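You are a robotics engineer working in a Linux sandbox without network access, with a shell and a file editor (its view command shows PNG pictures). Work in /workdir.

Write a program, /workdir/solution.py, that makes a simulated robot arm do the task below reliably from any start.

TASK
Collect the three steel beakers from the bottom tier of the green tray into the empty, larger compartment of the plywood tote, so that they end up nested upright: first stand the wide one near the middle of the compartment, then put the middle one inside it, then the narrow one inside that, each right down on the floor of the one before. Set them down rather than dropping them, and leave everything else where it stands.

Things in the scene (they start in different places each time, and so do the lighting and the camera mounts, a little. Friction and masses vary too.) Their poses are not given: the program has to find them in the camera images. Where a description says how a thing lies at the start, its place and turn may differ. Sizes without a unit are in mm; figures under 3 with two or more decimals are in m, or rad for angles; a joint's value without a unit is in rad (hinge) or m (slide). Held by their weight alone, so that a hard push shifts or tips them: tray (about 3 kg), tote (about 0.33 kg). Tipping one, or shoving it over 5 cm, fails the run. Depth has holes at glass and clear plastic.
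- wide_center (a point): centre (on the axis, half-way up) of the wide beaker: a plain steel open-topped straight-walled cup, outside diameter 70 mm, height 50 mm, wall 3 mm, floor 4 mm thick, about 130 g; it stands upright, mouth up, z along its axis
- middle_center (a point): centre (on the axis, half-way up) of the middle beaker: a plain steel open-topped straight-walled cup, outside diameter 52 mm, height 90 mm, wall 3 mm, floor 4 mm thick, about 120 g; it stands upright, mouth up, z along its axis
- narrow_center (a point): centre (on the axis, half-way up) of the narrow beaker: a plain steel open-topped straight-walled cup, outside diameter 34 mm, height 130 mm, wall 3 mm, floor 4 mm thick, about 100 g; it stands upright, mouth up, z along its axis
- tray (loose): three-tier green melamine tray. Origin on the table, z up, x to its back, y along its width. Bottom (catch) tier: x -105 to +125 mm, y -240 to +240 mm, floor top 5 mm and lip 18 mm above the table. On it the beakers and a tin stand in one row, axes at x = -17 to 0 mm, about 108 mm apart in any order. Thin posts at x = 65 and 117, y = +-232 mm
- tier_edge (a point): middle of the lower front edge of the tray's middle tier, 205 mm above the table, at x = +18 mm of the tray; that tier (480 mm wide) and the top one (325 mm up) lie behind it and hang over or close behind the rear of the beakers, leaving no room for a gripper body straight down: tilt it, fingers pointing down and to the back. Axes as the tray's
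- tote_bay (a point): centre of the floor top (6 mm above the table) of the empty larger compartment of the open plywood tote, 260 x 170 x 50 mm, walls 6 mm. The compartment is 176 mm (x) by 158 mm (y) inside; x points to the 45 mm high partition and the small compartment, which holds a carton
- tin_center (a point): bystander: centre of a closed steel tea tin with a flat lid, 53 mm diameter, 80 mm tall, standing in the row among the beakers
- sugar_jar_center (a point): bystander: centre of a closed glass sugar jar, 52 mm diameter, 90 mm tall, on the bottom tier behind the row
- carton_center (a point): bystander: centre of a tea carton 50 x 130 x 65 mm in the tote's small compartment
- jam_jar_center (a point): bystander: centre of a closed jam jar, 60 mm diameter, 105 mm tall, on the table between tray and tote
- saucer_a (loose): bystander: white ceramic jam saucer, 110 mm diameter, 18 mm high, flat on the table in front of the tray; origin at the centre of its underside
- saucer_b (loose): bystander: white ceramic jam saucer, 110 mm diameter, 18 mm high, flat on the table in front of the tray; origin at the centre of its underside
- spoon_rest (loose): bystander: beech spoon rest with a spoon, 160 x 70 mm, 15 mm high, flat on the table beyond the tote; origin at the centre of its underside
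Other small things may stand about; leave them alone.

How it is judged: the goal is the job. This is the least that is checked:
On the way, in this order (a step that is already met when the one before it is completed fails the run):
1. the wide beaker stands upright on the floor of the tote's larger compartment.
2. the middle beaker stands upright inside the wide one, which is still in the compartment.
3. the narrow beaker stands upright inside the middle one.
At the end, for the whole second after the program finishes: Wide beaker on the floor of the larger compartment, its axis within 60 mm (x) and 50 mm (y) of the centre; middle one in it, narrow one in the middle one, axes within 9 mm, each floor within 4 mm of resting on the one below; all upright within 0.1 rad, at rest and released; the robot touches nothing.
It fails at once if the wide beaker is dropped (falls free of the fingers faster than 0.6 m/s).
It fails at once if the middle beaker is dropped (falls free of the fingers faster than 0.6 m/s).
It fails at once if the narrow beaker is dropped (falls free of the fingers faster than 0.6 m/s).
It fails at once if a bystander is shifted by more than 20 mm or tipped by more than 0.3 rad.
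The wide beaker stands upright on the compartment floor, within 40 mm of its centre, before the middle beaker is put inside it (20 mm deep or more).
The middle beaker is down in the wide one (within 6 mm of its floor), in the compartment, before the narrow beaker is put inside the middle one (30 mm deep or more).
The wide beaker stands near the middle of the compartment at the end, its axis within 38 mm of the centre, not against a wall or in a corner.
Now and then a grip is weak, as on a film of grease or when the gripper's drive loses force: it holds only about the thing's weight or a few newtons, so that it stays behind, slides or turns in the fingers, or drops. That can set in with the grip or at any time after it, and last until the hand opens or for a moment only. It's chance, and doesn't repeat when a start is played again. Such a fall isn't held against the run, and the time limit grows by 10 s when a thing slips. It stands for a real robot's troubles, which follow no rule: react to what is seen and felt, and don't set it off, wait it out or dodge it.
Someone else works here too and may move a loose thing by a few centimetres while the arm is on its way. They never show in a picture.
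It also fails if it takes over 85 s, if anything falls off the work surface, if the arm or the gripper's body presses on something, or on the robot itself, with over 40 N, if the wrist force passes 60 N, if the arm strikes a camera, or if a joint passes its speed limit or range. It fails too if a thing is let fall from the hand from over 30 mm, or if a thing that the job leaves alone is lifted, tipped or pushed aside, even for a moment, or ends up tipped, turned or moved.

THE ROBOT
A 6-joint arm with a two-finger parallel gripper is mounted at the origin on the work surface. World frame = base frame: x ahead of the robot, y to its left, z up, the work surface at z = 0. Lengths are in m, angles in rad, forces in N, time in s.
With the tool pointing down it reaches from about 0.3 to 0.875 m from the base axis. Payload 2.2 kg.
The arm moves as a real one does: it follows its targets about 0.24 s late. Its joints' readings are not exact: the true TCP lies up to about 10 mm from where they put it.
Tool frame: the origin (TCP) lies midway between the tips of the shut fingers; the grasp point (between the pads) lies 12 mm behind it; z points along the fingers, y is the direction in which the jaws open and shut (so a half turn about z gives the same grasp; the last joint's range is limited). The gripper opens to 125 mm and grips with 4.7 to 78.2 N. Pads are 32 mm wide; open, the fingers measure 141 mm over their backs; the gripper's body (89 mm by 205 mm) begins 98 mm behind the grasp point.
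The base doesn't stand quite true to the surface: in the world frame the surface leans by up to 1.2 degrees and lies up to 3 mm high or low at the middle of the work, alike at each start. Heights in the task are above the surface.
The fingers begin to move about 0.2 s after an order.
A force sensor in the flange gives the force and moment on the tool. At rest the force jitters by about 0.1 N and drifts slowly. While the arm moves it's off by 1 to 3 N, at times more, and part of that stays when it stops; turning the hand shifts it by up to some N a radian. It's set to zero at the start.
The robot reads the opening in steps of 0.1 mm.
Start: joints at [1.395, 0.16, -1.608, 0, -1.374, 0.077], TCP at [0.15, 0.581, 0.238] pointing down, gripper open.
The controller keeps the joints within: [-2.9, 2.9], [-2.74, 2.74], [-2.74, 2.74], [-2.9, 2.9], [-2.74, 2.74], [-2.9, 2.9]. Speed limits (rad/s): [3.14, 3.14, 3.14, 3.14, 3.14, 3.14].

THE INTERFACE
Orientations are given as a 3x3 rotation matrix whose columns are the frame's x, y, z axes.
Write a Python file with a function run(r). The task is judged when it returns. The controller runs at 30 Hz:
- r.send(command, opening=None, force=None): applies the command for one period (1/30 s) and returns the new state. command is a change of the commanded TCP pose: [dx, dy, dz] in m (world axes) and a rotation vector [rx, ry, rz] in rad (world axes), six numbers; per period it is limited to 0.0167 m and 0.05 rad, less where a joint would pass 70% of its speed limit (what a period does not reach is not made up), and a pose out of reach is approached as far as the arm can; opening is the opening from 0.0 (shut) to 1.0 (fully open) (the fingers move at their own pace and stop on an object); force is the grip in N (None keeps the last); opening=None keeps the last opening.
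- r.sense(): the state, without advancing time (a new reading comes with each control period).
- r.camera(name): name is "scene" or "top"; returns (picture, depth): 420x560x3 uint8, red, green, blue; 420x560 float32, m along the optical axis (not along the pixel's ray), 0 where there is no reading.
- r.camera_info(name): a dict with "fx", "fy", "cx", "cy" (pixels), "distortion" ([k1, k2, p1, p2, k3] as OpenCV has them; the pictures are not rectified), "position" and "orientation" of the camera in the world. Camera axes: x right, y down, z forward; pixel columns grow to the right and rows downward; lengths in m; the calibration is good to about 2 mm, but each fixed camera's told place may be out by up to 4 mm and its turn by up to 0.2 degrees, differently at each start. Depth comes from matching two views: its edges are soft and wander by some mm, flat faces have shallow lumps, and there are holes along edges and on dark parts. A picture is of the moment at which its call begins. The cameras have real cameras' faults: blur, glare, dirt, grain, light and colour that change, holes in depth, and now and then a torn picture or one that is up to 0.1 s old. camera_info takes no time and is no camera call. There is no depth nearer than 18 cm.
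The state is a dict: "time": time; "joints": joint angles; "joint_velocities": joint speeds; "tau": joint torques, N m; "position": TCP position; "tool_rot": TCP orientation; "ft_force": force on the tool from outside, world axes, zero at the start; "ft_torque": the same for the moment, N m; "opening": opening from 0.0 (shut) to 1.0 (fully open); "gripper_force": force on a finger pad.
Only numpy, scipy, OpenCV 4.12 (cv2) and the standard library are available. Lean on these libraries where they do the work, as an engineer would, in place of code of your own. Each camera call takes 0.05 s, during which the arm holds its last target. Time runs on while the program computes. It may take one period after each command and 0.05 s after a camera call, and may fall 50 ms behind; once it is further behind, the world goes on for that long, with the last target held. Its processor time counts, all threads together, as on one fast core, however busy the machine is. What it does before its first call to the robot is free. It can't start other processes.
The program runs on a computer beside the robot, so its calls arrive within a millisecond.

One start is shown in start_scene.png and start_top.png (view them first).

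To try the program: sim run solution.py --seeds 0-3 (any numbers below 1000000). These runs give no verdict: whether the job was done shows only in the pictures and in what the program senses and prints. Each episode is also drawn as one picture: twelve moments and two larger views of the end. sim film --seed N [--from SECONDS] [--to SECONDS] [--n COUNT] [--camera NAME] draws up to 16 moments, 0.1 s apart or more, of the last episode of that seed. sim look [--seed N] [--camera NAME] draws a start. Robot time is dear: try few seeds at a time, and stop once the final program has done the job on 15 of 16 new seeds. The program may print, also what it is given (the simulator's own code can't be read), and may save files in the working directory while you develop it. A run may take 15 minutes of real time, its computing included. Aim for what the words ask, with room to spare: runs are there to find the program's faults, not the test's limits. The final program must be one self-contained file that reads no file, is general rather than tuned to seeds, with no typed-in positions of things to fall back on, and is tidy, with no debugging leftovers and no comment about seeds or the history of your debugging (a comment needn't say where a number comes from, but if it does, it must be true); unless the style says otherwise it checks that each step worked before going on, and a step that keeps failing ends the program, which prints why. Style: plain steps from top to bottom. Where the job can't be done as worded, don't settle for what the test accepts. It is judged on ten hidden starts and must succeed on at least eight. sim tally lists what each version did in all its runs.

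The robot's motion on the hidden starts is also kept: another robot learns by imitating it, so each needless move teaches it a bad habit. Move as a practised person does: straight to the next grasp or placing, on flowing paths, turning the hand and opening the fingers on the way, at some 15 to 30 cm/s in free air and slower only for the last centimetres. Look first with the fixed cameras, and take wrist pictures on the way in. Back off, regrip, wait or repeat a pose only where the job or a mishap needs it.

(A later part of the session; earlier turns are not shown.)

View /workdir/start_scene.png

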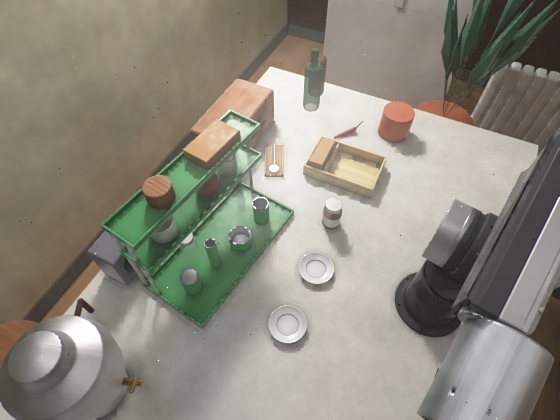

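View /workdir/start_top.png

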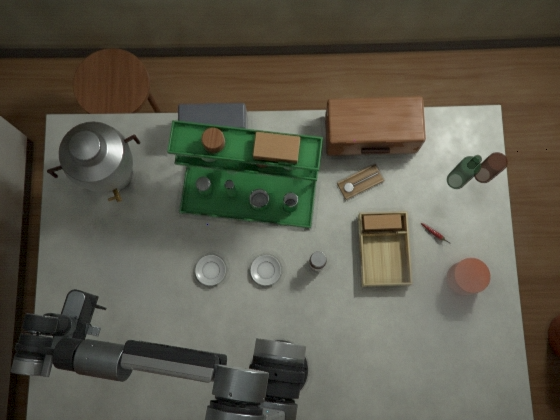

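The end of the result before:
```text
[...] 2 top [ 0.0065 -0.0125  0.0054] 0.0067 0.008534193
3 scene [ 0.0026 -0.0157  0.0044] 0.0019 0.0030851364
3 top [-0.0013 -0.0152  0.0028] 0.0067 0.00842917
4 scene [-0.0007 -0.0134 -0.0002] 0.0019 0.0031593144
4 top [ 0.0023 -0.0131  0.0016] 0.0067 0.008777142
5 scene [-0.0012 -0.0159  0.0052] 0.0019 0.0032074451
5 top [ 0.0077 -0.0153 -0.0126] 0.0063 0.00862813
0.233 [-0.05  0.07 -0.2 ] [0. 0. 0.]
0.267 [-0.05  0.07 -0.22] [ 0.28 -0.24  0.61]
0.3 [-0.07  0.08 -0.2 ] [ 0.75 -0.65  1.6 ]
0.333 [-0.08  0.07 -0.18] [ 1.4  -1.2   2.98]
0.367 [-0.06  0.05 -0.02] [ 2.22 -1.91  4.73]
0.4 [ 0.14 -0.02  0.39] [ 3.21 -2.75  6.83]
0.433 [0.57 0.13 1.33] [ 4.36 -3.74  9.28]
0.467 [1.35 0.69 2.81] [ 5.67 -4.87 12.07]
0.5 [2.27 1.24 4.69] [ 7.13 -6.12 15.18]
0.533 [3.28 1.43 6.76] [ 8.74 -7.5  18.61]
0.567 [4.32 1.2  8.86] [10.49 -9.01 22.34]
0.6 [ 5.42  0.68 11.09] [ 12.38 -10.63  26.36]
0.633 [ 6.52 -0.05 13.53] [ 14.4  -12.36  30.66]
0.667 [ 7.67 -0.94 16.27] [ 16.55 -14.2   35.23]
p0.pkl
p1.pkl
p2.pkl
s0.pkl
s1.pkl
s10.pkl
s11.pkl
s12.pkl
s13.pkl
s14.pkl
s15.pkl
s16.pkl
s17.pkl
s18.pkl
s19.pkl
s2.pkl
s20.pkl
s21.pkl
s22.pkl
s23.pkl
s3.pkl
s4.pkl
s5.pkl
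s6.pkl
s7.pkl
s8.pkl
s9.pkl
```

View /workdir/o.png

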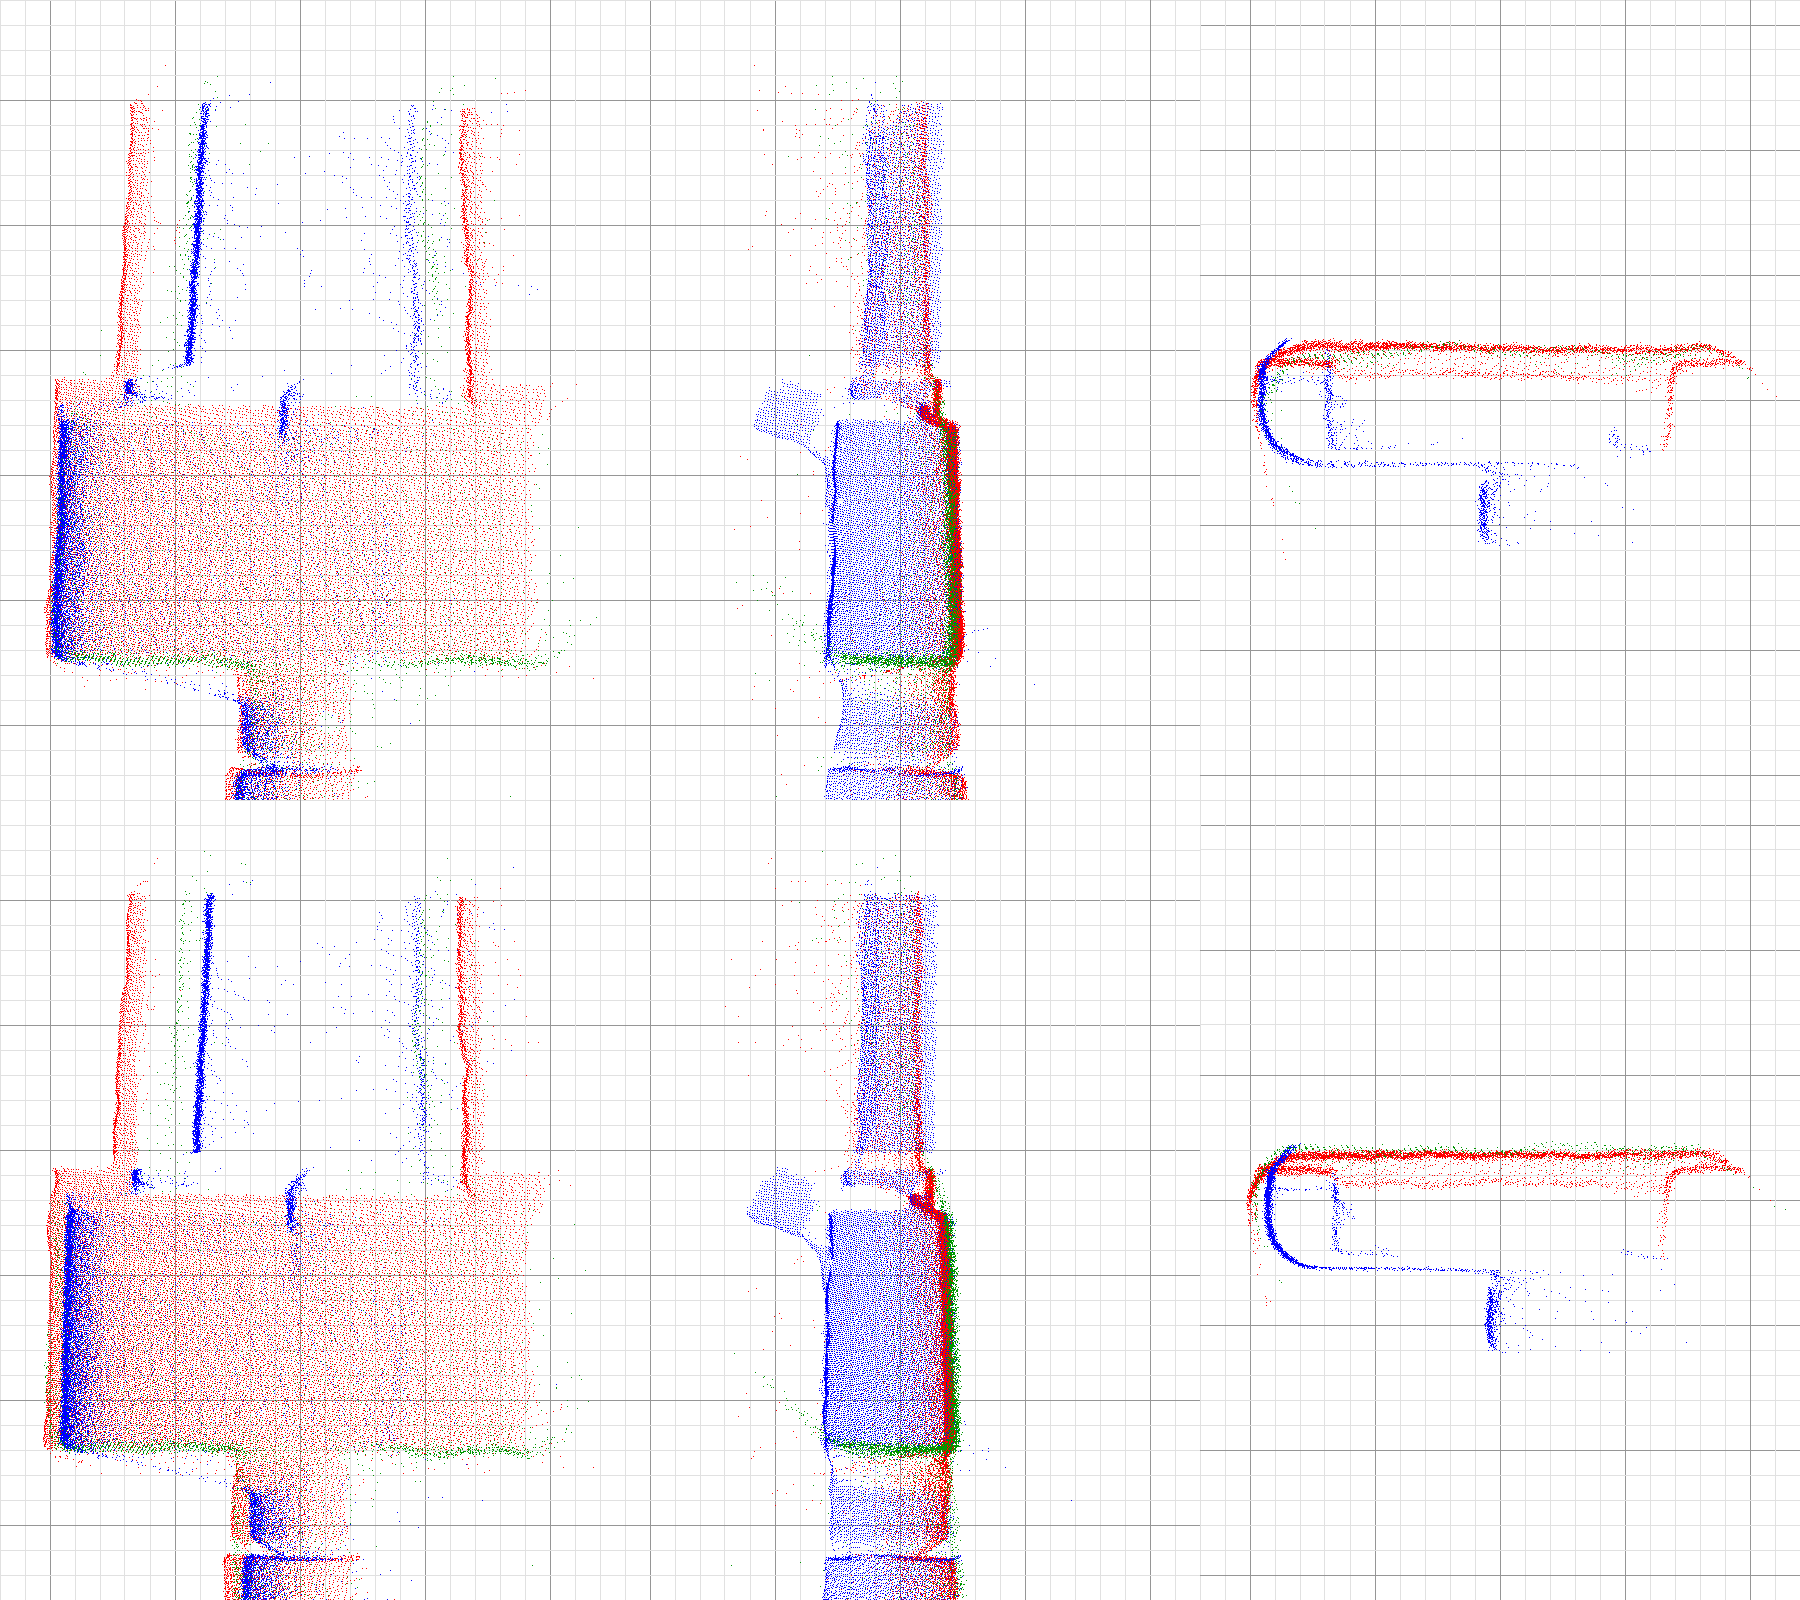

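```bash
cd /workdir; cat > vis.py <<'E'
from collections import namedtuple

import cv2
import numpy as np
from scipy import ndimage
from scipy.optimize import least_squares
from scipy.spatial.transform import Rotation

Can = namedtuple("Can", "name radius height hollow")
WIDE = Can("wide beaker", 0.035, 0.050, True)
MIDDLE = Can("middle beaker", 0.026, 0.090, True)
NARROW = Can("narrow beaker", 0.017, 0.130, True)
TIN = Can("tin", 0.0265, 0.080, False)
WALL, FLOOR = 0.003, 0.004
TRAY_FLOOR, TOTE_FLOOR = 0.005, 0.006
UP = np.array([0.0, 0.0, 1.0])


class Failure(Exception):
    """A step that cannot be completed."""


def turn(yaw):
    return Rotation.from_euler("z", yaw).as_matrix()


def grid(xs, ys, zs=(0.0,)):
    return np.stack(np.meshgrid(xs, ys, zs, indexing="ij"), -1).reshape(-1, 3)


def span(half, step):
    return np.arange(-half, half + step / 2, step)


def square(half, step):
    return grid(span(half, step), span(half, step))


def circle(count):
    angle = np.linspace(0, 2 * np.pi, count, endpoint=False)
    return np.c_[np.cos(angle), np.sin(angle), np.zeros(count)]


def sample(image, pixels, interpolation=cv2.INTER_LINEAR):
    return cv2.remap(image, pixels.astype(np.float32), None, interpolation)


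class Camera:
    """A fixed camera and its latest picture."""

    def __init__(self, r, name):
        info = r.camera_info(name)
        self.r, self.name = r, name
        self.focal = np.array([info["fx"], info["fy"]])
        self.centre = np.array([info["cx"], info["cy"]])
        self.distortion = np.array(info["distortion"])
        self.position = np.array(info["position"])
        self.axes = np.array(info["orientation"])
        pixels = np.dstack(np.meshgrid(np.arange(560.0), np.arange(420.0)))
        flat = cv2.undistortPoints(((pixels - self.centre) / self.focal).reshape(-1, 1, 2), np.eye(3), self.distortion)
        self.rays = np.dstack([flat.reshape(420, 560, 2), np.ones((420, 560))])

    def shoot(self):
        picture, self.depth = self.r.camera(self.name)
        self.picture = cv2.GaussianBlur(picture.astype(np.float32), (0, 0), 0.6)

    def cloud(self, where):
        where = where & (self.depth > 0)
        return self.position + (self.rays[where] * self.depth[where, None]) @ self.axes.T

    def project(self, points):
        local = (points - self.position) @ self.axes
        x, y = local[..., 0] / local[..., 2], local[..., 1] / local[..., 2]
        k1, k2, p1, p2, k3 = self.distortion
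        rr = x * x + y * y
        gain = 1 + rr * (k1 + rr * (k2 + rr * k3)) + 2 * (p1 * y + p2 * x)
        return np.stack([x * gain + p2 * rr, y * gain + p1 * rr], -1) * self.focal + self.centre, local[..., 2]

    def beyond(self, points):
        """How far behind each point the seen surface lies (NaN without a reading)."""
        pixels, distance = self.project(points)
        seen = sample(self.depth, pixels, cv2.INTER_NEAREST)
        return np.where(seen > 0, seen - distance, np.nan)

    def tints(self, colours):
        """Log colour ratios relative to the table: (greenness, yellowness)."""
        red, green, blue = np.moveaxis(np.log(colours / self.white + 0.05), -1, 0)
        return green - red, green - blue


def find_table(scene):
    sparse = np.zeros(scene.depth.shape, bool)
    sparse[::3, ::3] = True
    points = scene.cloud(sparse)
    points = points[(np.hypot(points[:, 0], points[:, 1]) < 0.85) & (points[:, 0] > 0.15)]
    terms = np.c_[points[:, :2], np.ones(len(points))]
    plane = np.zeros(3)
    for band in (0.025, 0.012, 0.006, 0.004, 0.004):
        near = abs(terms @ plane - points[:, 2]) < band
        plane = np.linalg.lstsq(terms[near], points[near, 2], rcond=None)[0]
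    return np.array([0, 0, plane[2]]), Rotation.from_rotvec([plane[1], -plane[0], 0]).as_matrix(), points[near]


def find_tray(scene):
    over_red, over_blue = scene.tints(scene.picture)
    green = cv2.morphologyEx(np.uint8((over_red > 0.25) & (over_blue > 0.15)), cv2.MORPH_OPEN, np.ones((3, 3)))
    _, labels, stats, _ = cv2.connectedComponentsWithStats(green)
    tray = labels == 1 + np.argmax(stats[1:, cv2.CC_STAT_AREA])
    smooth = cv2.morphologyEx(scene.depth, cv2.MORPH_GRADIENT, np.ones((3, 3))) < 0.025
    points = scene.cloud(tray & smooth)
    centre, size, angle = cv2.minAreaRect(points[:, :2].astype(np.float32))
    yaw = np.radians((angle + (0 if size[0] < size[1] else 90) + 90) % 180 - 90)
    return np.array([*centre, 0]) - turn(yaw) @ [0.010, 0, 0], yaw, size


def shape_scores(scene, can, bases):
    """How well the depth picture agrees with the can standing at each of the bases (1 at best)."""
    sight = bases.mean(0) + UP * can.height - scene.position
    sight /= sight @ scene.axes[:, 2]
    away = sight * [1, 1, 0] / np.hypot(*sight[:2])
    ring = circle(20)
    facing = ring @ away
    wall = np.vstack([ring[facing < -0.6] * can.radius + UP * can.height * share for share in (0.45, 0.65, 0.85)])
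    top = np.vstack([ring[::2] * can.radius * share for share in (0.3, 0.6)])
    if can.hollow:
        along = top @ away
        run = np.sqrt(along**2 + (can.radius - WALL) ** 2 - (top**2).sum(1)) - along
        top = top + np.minimum(run / np.hypot(*sight[:2]), (FLOOR - can.height) / sight[2])[:, None] * sight
    air = ring[facing > -0.4] * (can.radius + 0.009)
    parts = []
    for points in (wall, top + UP * can.height):
        gap = scene.beyond(bases[:, None] + points)
        parts.append(np.nan_to_num(np.exp(-0.5 * (gap / 0.008) ** 2), nan=0.4).mean(1))
    gap = scene.beyond(bases[:, None] + air + UP * can.height)
    parts.append(np.nan_to_num(np.clip(np.maximum(gap / 0.025, -gap / 0.1), 0, 1), nan=0.7).mean(1))
    return np.prod(parts, 0) ** (1 / 3)


def edge_scores(camera, points, tangents, shifts):
    """Strength of the picture's edges along a model outline, for each shift of the model."""
    pixels = camera.project(points)[0]
    along = camera.project(points + 0.001 * tangents)[0] - pixels
    across = along[:, ::-1] * [0.6, -0.6] / np.linalg.norm(along, axis=1)[:, None]
    middle = points.mean(0)
    moved = pixels + (camera.project(middle + shifts)[0] - camera.project(middle)[0])[:, None]
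    one, other = (np.log(sample(camera.picture, moved + side * across) + 20) for side in (1, -1))
    step = one - other
    light = step.mean(-1, keepdims=True)
    strength = np.linalg.norm(light * LW + (step - light), axis=-1)
    return (strength / (strength + SAT)).mean(1)
LW,SAT=.2,.2

def fit_rim(camera, can, base, half):
    ring = circle(40)
    for shifts in (square(half, 0.0015), square(0.0015, 0.0003)):
        scores = edge_scores(camera, base + UP * can.height + ring * can.radius, np.cross(UP, ring), shifts)
        base = base + shifts[scores.argmax()]
    return base, scores.max()
E
cat > t.py <<'E'
from vis import *
import vis,pickle,time
np.set_printoptions(precision=3,suppress=True,linewidth=170)
class R:
    def __init__(s,i): s.d=pickle.load(open(f'data/s{i}.pkl','rb')); s.k=0
    def camera_info(s,c): return s.d[c]['info']
    def camera(s,c): return s.d[c]['frames'][s.k]
def setup(r):
    sc,tp=Camera(r,'scene'),Camera(r,'top');sc.shoot();tp.shoot()
    o,A,pts=find_table(sc)
    for c in(sc,tp):
        c.white=np.median(sample(c.picture,c.project(pts[None])[0])[0],0)
        c.position=(c.position-o)@A;c.axes=A.T@c.axes
    return sc,tp,o,A
def crop(c,ctr,curves,w=20,k=5):
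    u=np.round(c.project(ctr)[0]);M=np.array([[k,0,-(u[0]-w)*k],[0,k,-(u[1]-w)*k]],float)
    a=cv2.warpAffine(np.ascontiguousarray(c.picture[...,::-1]),M,(2*w*k,2*w*k),flags=cv2.INTER_CUBIC).clip(0,255).astype(np.uint8)
    for q in c.project(curves)[0]: cv2.circle(a,tuple(np.round((q-u+w)*k).astype(int)),1,(0,0,255),-1)
    return a
if __name__=='__main__':
  rows=[];E=[]
  for i in range(24):
    r=R(i);sc,tp,_,_=setup(r);t=time.process_time()
    o,yaw,size=find_tray(sc);print(i,o,round(yaw,2),np.sort(size));row=[];dd=[]
    B=o+grid(np.arange(-.04,.025,.004),span(.22,.004),[TRAY_FLOOR])@turn(yaw).T
    for can in(WIDE,MIDDLE,NARROW,TIN):
        B=B[np.argsort(B[:,1])]
        s=np.concatenate([shape_scores(sc,can,b) for b in np.array_split(B,6)]);b=B[s.argmax()];s2=s[np.linalg.norm(B-b,axis=1)>.04].max()
        b1,q1=fit_rim(sc,can,b,.006);b2,q2=fit_rim(tp,can,b1,.015);dd.append(b2-b1)
        print('   ',can.name[:4],'%.2f %.2f'%(s.max(),s2),((b1-o)@turn(yaw))[:2],(b1-b)[:2]*1e3,(b2-b1)[:2]*1e3,'%.2f %.2f r=%.3f'%(q1,q2,np.hypot(*b1[:2])))
        for c,bb in((sc,b1),(tp,b2)): row.append(crop(c,bb+UP*can.height,bb+UP*can.height+circle(16)*can.radius,16,4))
    E.append(np.array(dd)-np.mean(dd,0));rows.append(np.hstack(row))
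  print(time.process_time()-t,np.std(E,1).mean(0)*1e3,np.mean(E,0)*1e3,np.abs(E).max())
  cv2.imwrite('o.png',np.hstack([np.vstack(rows[:12]),np.vstack(rows[12:])]))
E
python3 t.py
```

View /workdir/o.png

```text
0 [0.547 0.082 0.   ] 0.2 [0.229 0.481]
    wide 0.84 0.55 [-0.004 -0.053] [-3.3 -2.1] [9.3 2.1] 0.40 0.22 r=0.555
    midd 0.89 0.46 [-0.04  -0.158] [-1.5  6. ] [9.  0.6] 0.39 0.38 r=0.545
    narr 0.85 0.36 [-0.018  0.186] [-1.2 -2.4] [9.9 2.1] 0.39 0.20 r=0.557
    tin 0.87 0.47 [-0.004  0.05 ] [-7.5 -3.6] [9.3 2.7] 0.46 0.22 r=0.548
1 [0.516 0.169 0.   ] -0.16 [0.229 0.482]
    wide 0.80 0.62 [-0.012  0.057] [-0.9 -2.7] [-2.7 10.5] 0.41 0.39 r=0.561
    midd 0.85 0.48 [-0.033 -0.033] [-1.2 -0.6] [-4.8  8.7] 0.37 0.41 r=0.499
    narr 0.76 0.48 [-0.03  -0.122] [2.4 1.2] [-3.6  9.6] 0.32 0.37 r=0.471
    tin 0.88 0.48 [-0.011  0.16 ] [-3.3  0.6] [-2.4  6.3] 0.36 0.40 r=0.624
2 [0.605 0.176 0.   ] -0.11 [0.235 0.484]
    wide 0.87 0.53 [-0.012  0.058] [-3.6  2.7] [ 9.3 -1.8] 0.44 0.46 r=0.645
    midd 0.80 0.45 [-0.036 -0.049] [-3.6 -0.3] [10.8 -1.5] 0.41 0.43 r=0.580
    narr 0.75 0.50 [-0.017 -0.138] [-0.3  2.1] [8.7 2.1] 0.37 0.43 r=0.575
    tin 0.86 0.41 [-0.016  0.165] [-4.2 -3. ] [ 9.9 -3. ] 0.43 0.46 r=0.697
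3 [0.591 0.183 0.   ] -0.14 [0.233 0.486]
    wide 0.86 0.61 [-0.015  0.161] [0.6 0.6] [ 1.8 -8.7] 0.45 0.45 r=0.690
    midd 0.88 0.56 [-0.041 -0.059] [-4.8  2.1] [ 1.8 -8.4] 0.42 0.40 r=0.557
    narr 0.83 0.35 [-0.03   0.075] [-1.8  3.6] [ 1.5 -8.7] 0.38 0.45 r=0.628
    tin 0.87 0.46 [-0.02  -0.154] [0.6 2.1] [-0.6 -9.3] 0.46 0.46 r=0.551
4 [0.587 0.079 0.   ] 0.2 [0.231 0.489]
    wide 0.70 0.56 [-0.02  -0.164] [-0.3  0. ] [-6.3 -1.2] 0.39 0.42 r=0.606
    midd 0.91 0.51 [-0.013  0.061] [-1.5  0.3] [-3.3 -3.3] 0.39 0.42 r=0.578
    narr 0.50 0.46 [-0.049 -0.062] [-7.5 -7.5] [-9.3 -1.8] 0.32 0.41 r=0.552
    tin 0.93 0.47 [-0.004  0.166] [-0.6  2.1] [-2.4 -6. ] 0.46 0.46 r=0.600
5 [0.534 0.105 0.   ] 0.12 [0.23  0.489]
    wide 0.75 0.59 [-0.009 -0.158] [-4.8 -2.4] [-0.9 -1.8] 0.40 0.41 r=0.547
    midd 0.85 0.52 [-0.019 -0.068] [0.6 4.2] [-1.2 -3.3] 0.41 0.42 r=0.525
    narr 0.73 0.46 [-0.026  0.158] [-2.1 -1.8] [-1.5 -2.4] 0.46 0.38 r=0.554
    tin 0.90 0.45 [-0.012  0.063] [-3.9  2.4] [-1.5 -4.2] 0.49 0.44 r=0.541
6 [0.541 0.199 0.   ] -0.2 [0.232 0.483]
    wide 0.84 0.69 [-0.036 -0.091] [0.  1.2] [-5.7 -8.7] 0.40 0.41 r=0.501
    midd 0.86 0.45 [-0.016  0.179] [ 0.  -0.9] [-5.4 -7.8] 0.40 0.44 r=0.677
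    narr 0.82 0.36 [-0.027 -0.181] [-1.5  7.2] [ -4.5 -12.3] 0.34 0.41 r=0.479
    tin 0.85 0.41 [-0.019  0.059] [-3.3  0. ] [-5.1 -9.6] 0.40 0.40 r=0.595
7 [0.515 0.21  0.   ] -0.02 [0.233 0.483]
    wide 0.85 0.59 [-0.002  0.154] [-2.1  2.1] [ 3.  -2.7] 0.35 0.43 r=0.631
    midd 0.76 0.61 [-0.046  0.046] [-6.3 -2.1] [ 4.2 -3.3] 0.37 0.42 r=0.535
    narr 0.81 0.39 [-0.032 -0.04 ] [-4.5 -0.3] [ 3.9 -3.9] 0.36 0.38 r=0.511
    tin 0.84 0.40 [-0.016 -0.161] [-3.9  6.9] [ 3.3 -5.4] 0.43 0.46 r=0.499
8 [0.491 0.164 0.   ] 0.15 [0.228 0.48 ]
    wide 0.84 0.66 [-0.019 -0.146] [ 0.9 -1.8] [-3.  -1.2] 0.38 0.43 r=0.493
    midd 0.75 0.51 [-0.031  0.157] [-3.3  0.3] [-2.1 -0.9] 0.44 0.44 r=0.538
    narr 0.41 0.39 [-0.048  0.041] [-7.5 -4.5] [-6.9 -0.3] 0.35 0.42 r=0.480
    tin 0.84 0.39 [-0.015 -0.051] [-4.2  4.5] [-1.8 -3.6] 0.46 0.47 r=0.495
9 [0.503 0.111 0.   ] -0.23 [0.233 0.49 ]
    wide 0.83 0.65 [-0.033 -0.164] [-0.9  0. ] [9.9 3.6] 0.44 0.41 r=0.435
    midd 0.76 0.57 [-0.043  0.025] [-3.3 -2.1] [10.5  2.7] 0.42 0.40 r=0.489
    narr 0.74 0.35 [-0.014  0.109] [-6.6 -1.8] [8.1 0.9] 0.38 0.37 r=0.559
    tin 0.89 0.46 [-0.016 -0.049] [-7.5  0.9] [ 8.4 -1.8] 0.47 0.44 r=0.481
10 [0.611 0.163 0.   ] 0.05 [0.235 0.487]
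    wide 0.87 0.63 [-0.038 -0.15 ] [1.8 2.4] [-3.6 -2.1] 0.38 0.42 r=0.581
    midd 0.89 0.55 [-0.027 -0.044] [-3.3 -0.6] [-1.5 -4.2] 0.39 0.40 r=0.598
    narr 0.77 0.42 [-0.019  0.139] [-2.7 -1.2] [-1.2 -4.8] 0.39 0.42 r=0.659
    tin 0.84 0.49 [-0.011  0.06 ] [0.3 4.5] [-2.1 -4.5] 0.44 0.47 r=0.637
11 [0.596 0.077 0.   ] -0.36 [0.241 0.48 ]
    wide 0.82 0.74 [-0.036  0.044] [-2.1  5.4] [-1.5 -5.7] 0.43 0.33 r=0.593
    midd 0.77 0.57 [-0.041 -0.059] [-3.9  2.7] [-3.3 -6. ] 0.39 0.32 r=0.538
    narr 0.45 0.39 [-0.048  0.183] [-7.5  1.5] [-11.1  -3.6] 0.22 0.27 r=0.671
    tin 0.81 0.49 [-0.008 -0.161] [-3.   3.9] [-2.1 -7.5] 0.49 0.37 r=0.536
12 [0.536 0.231 0.   ] 0.34 [0.229 0.487]
    wide 0.84 0.71 [-0.036  0.166] [-0.6  2.1] [3.  3.3] 0.40 0.41 r=0.584
    midd 0.84 0.68 [-0.04  -0.066] [ 0.3 -1.5] [3.6 5.4] 0.38 0.40 r=0.544
    narr 0.75 0.41 [-0.012  0.013] [-0.3  1.2] [1.5 2.4] 0.40 0.41 r=0.573
    tin 0.86 0.44 [-0.009 -0.154] [-1.5  2.1] [0.6 2.7] 0.45 0.44 r=0.586
13 [0.6   0.013 0.   ] -0.32 [0.237 0.486]
    wide 0.87 0.62 [-0.022  0.061] [0.  4.8] [6.3 1.2] 0.43 0.38 r=0.604
    midd 0.86 0.58 [-0.024  0.183] [0.9 2.4] [4.5 1.8] 0.37 0.32 r=0.664
    narr 0.43 0.42 [0.028 0.073] [6.6 7.5] [-15.3  11.7] 0.17 0.16 r=0.654
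    tin 0.85 0.46 [-0.015 -0.054] [-5.7  4.2] [6.3 0.3] 0.45 0.44 r=0.570
14 [0.558 0.037 0.   ] 0.21 [0.232 0.493]
    wide 0.86 0.72 [-0.01   0.166] [-2.4  1.5] [-3.  -0.9] 0.44 0.41 r=0.549
    midd 0.81 0.49 [-0.022 -0.168] [1.5 4.2] [-1.2 -2.1] 0.40 0.39 r=0.587
    narr 0.66 0.43 [-0.043  0.035] [-3.  -1.8] [-7.2  1.5] 0.43 0.36 r=0.512
    tin 0.75 0.50 [-0.016 -0.047] [-1.2  4.5] [-2.7 -2.4] 0.48 0.44 r=0.552
15 [0.52  0.088 0.   ] -0.09 [0.229 0.485]
    wide 0.87 0.44 [-0.03  -0.067] [-2.1 -3. ] [0.9 0.9] 0.43 0.41 r=0.486
    midd 0.82 0.49 [-0.042 -0.164] [-2.1  4.5] [4.2 3.6] 0.29 0.39 r=0.470
    narr 0.84 0.43 [-0.02   0.191] [0.3 2.7] [-0.3  3.3] 0.36 0.38 r=0.588
    tin 0.89 0.54 [-0.01   0.062] [-6.3  2.1] [0.  1.2] 0.42 0.48 r=0.537
16 [0.461 0.159 0.   ] 0.45 [0.168 0.479]
    wide 0.87 0.59 [ 0.005 -0.166] [0.  2.4] [ -0.6 -10.8] 0.32 0.41 r=0.538
    midd 0.84 0.58 [0.001 0.127] [1.2 0. ] [-1.5 -8.1] 0.32 0.41 r=0.490
    narr 0.79 0.41 [-0.013  0.043] [-0.3 -1.2] [-1.2 -8.4] 0.31 0.43 r=0.471
    tin 0.88 0.40 [ 0.02  -0.054] [-0.9  2.1] [ -0.3 -11.4] 0.35 0.46 r=0.516
17 [0.518 0.05  0.   ] -0.52 [0.234 0.483]
    wide 0.86 0.57 [-0.03  -0.035] [2.4 0.3] [-9.   5.7] 0.36 0.43 r=0.476
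    midd 0.75 0.50 [-0.046  0.15 ] [-6.   1.2] [-11.7   3.9] 0.37 0.40 r=0.589
    narr 0.69 0.43 [-0.013 -0.156] [0.6 3.9] [-10.2   4.8] 0.35 0.41 r=0.436
    tin 0.88 0.46 [-0.02  0.06] [-3.3  1.5] [-11.1   3. ] 0.36 0.41 r=0.542
18 [0.525 0.123 0.   ] -0.29 [0.234 0.485]
    wide 0.78 0.69 [-0.039 -0.145] [-3.6 -0.3] [0.9 1.5] 0.38 0.40 r=0.446
    midd 0.90 0.48 [-0.023 -0.028] [-2.7  0.3] [0.3 2.1] 0.38 0.39 r=0.506
    narr 0.44 0.39 [0.02  0.047] [ 7.5 -3.6] [-16.5  15.6] 0.16 0.23 r=0.581
    tin 0.77 0.43 [-0.005  0.058] [-5.1 -0.3] [-0.3  1.8] 0.40 0.46 r=0.567
19 [0.51  0.034 0.   ] -0.18 [0.232 0.482]
    wide 0.87 0.60 [ 0.011 -0.072] [-4.5  0.9] [9.9 7.5] 0.37 0.35 r=0.509
    midd 0.77 0.57 [-0.044  0.18 ] [-4.2  0.3] [3.6 4.2] 0.40 0.39 r=0.545
    narr 0.76 0.35 [-0.017  0.038] [3.  1.8] [5.1 4.8] 0.38 0.42 r=0.505
    tin 0.78 0.44 [-0.018 -0.164] [-0.9  4.5] [3.6 2.1] 0.41 0.44 r=0.478
20 [0.608 0.139 0.   ] 0.08 [0.232 0.48 ]
    wide 0.87 0.59 [-0.03   0.031] [-1.8 -0.9] [-1.8 -5.7] 0.47 0.44 r=0.600
    midd 0.92 0.51 [-0.024  0.177] [-4.2  0.6] [-3.  -3.9] 0.41 0.40 r=0.650
    narr 0.73 0.36 [-0.042 -0.165] [-3.   6.6] [ -1.8 -11.1] 0.33 0.39 r=0.581
    tin 0.84 0.43 [-0.005 -0.055] [-5.7  4.2] [-1.5 -7.8] 0.44 0.47 r=0.614
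21 [0.605 0.128 0.   ] -0.12 [0.222 0.47 ]
    wide 0.73 0.55 [-0.009 -0.161] [-0.9  3.3] [5.4 3.9] 0.31 0.42 r=0.578
    midd 0.83 0.48 [-0.012 -0.057] [0.  2.7] [5.7 4.8] 0.28 0.42 r=0.591
    narr 0.76 0.39 [0.001 0.05 ] [-2.4  2.7] [6.9 3. ] 0.21 0.42 r=0.638
    tin 0.89 0.50 [0.001 0.161] [-2.7  1.8] [6.  2.7] 0.23 0.43 r=0.689
22 [0.564 0.044 0.   ] -0.31 [0.232 0.483]
    wide 0.86 0.59 [-0.033 -0.074] [-1.8 -1.2] [ 4.5 -0.9] 0.35 0.40 r=0.510
    midd 0.81 0.54 [0.007 0.057] [-4.8  2.4] [ 6.9 -5.1] 0.36 0.41 r=0.596
    narr 0.68 0.45 [-0.019 -0.172] [ 0.9 -0.3] [ 0.9 -2.4] 0.29 0.41 r=0.507
    tin 0.88 0.56 [-0.018  0.165] [-2.1  1.5] [ 4.8 -3. ] 0.36 0.43 r=0.631
23 [0.548 0.076 0.   ] -0.16 [0.232 0.482]
    wide 0.90 0.58 [-0.006  0.162] [-2.4 -1.5] [ 6.3 -8.4] 0.44 0.46 r=0.616
    midd 0.73 0.56 [-0.047 -0.045] [-7.5  0.3] [ 7.2 -6.3] 0.44 0.44 r=0.495
    narr 0.74 0.31 [-0.04  0.08] [-3.6  0.3] [ 5.1 -4.2] 0.40 0.47 r=0.546
    tin 0.83 0.41 [-0.017 -0.159] [-0.6  5.1] [ 3.6 -7.8] 0.49 0.49 r=0.511
0.06128051999999995 [1.879 1.721 0.   ] [[ 0.844  0.331  0.   ]
 [ 0.881  0.081  0.   ]
 [-2.131  1.094  0.   ]
 [ 0.406 -1.506  0.   ]] 0.01574999999999996
```

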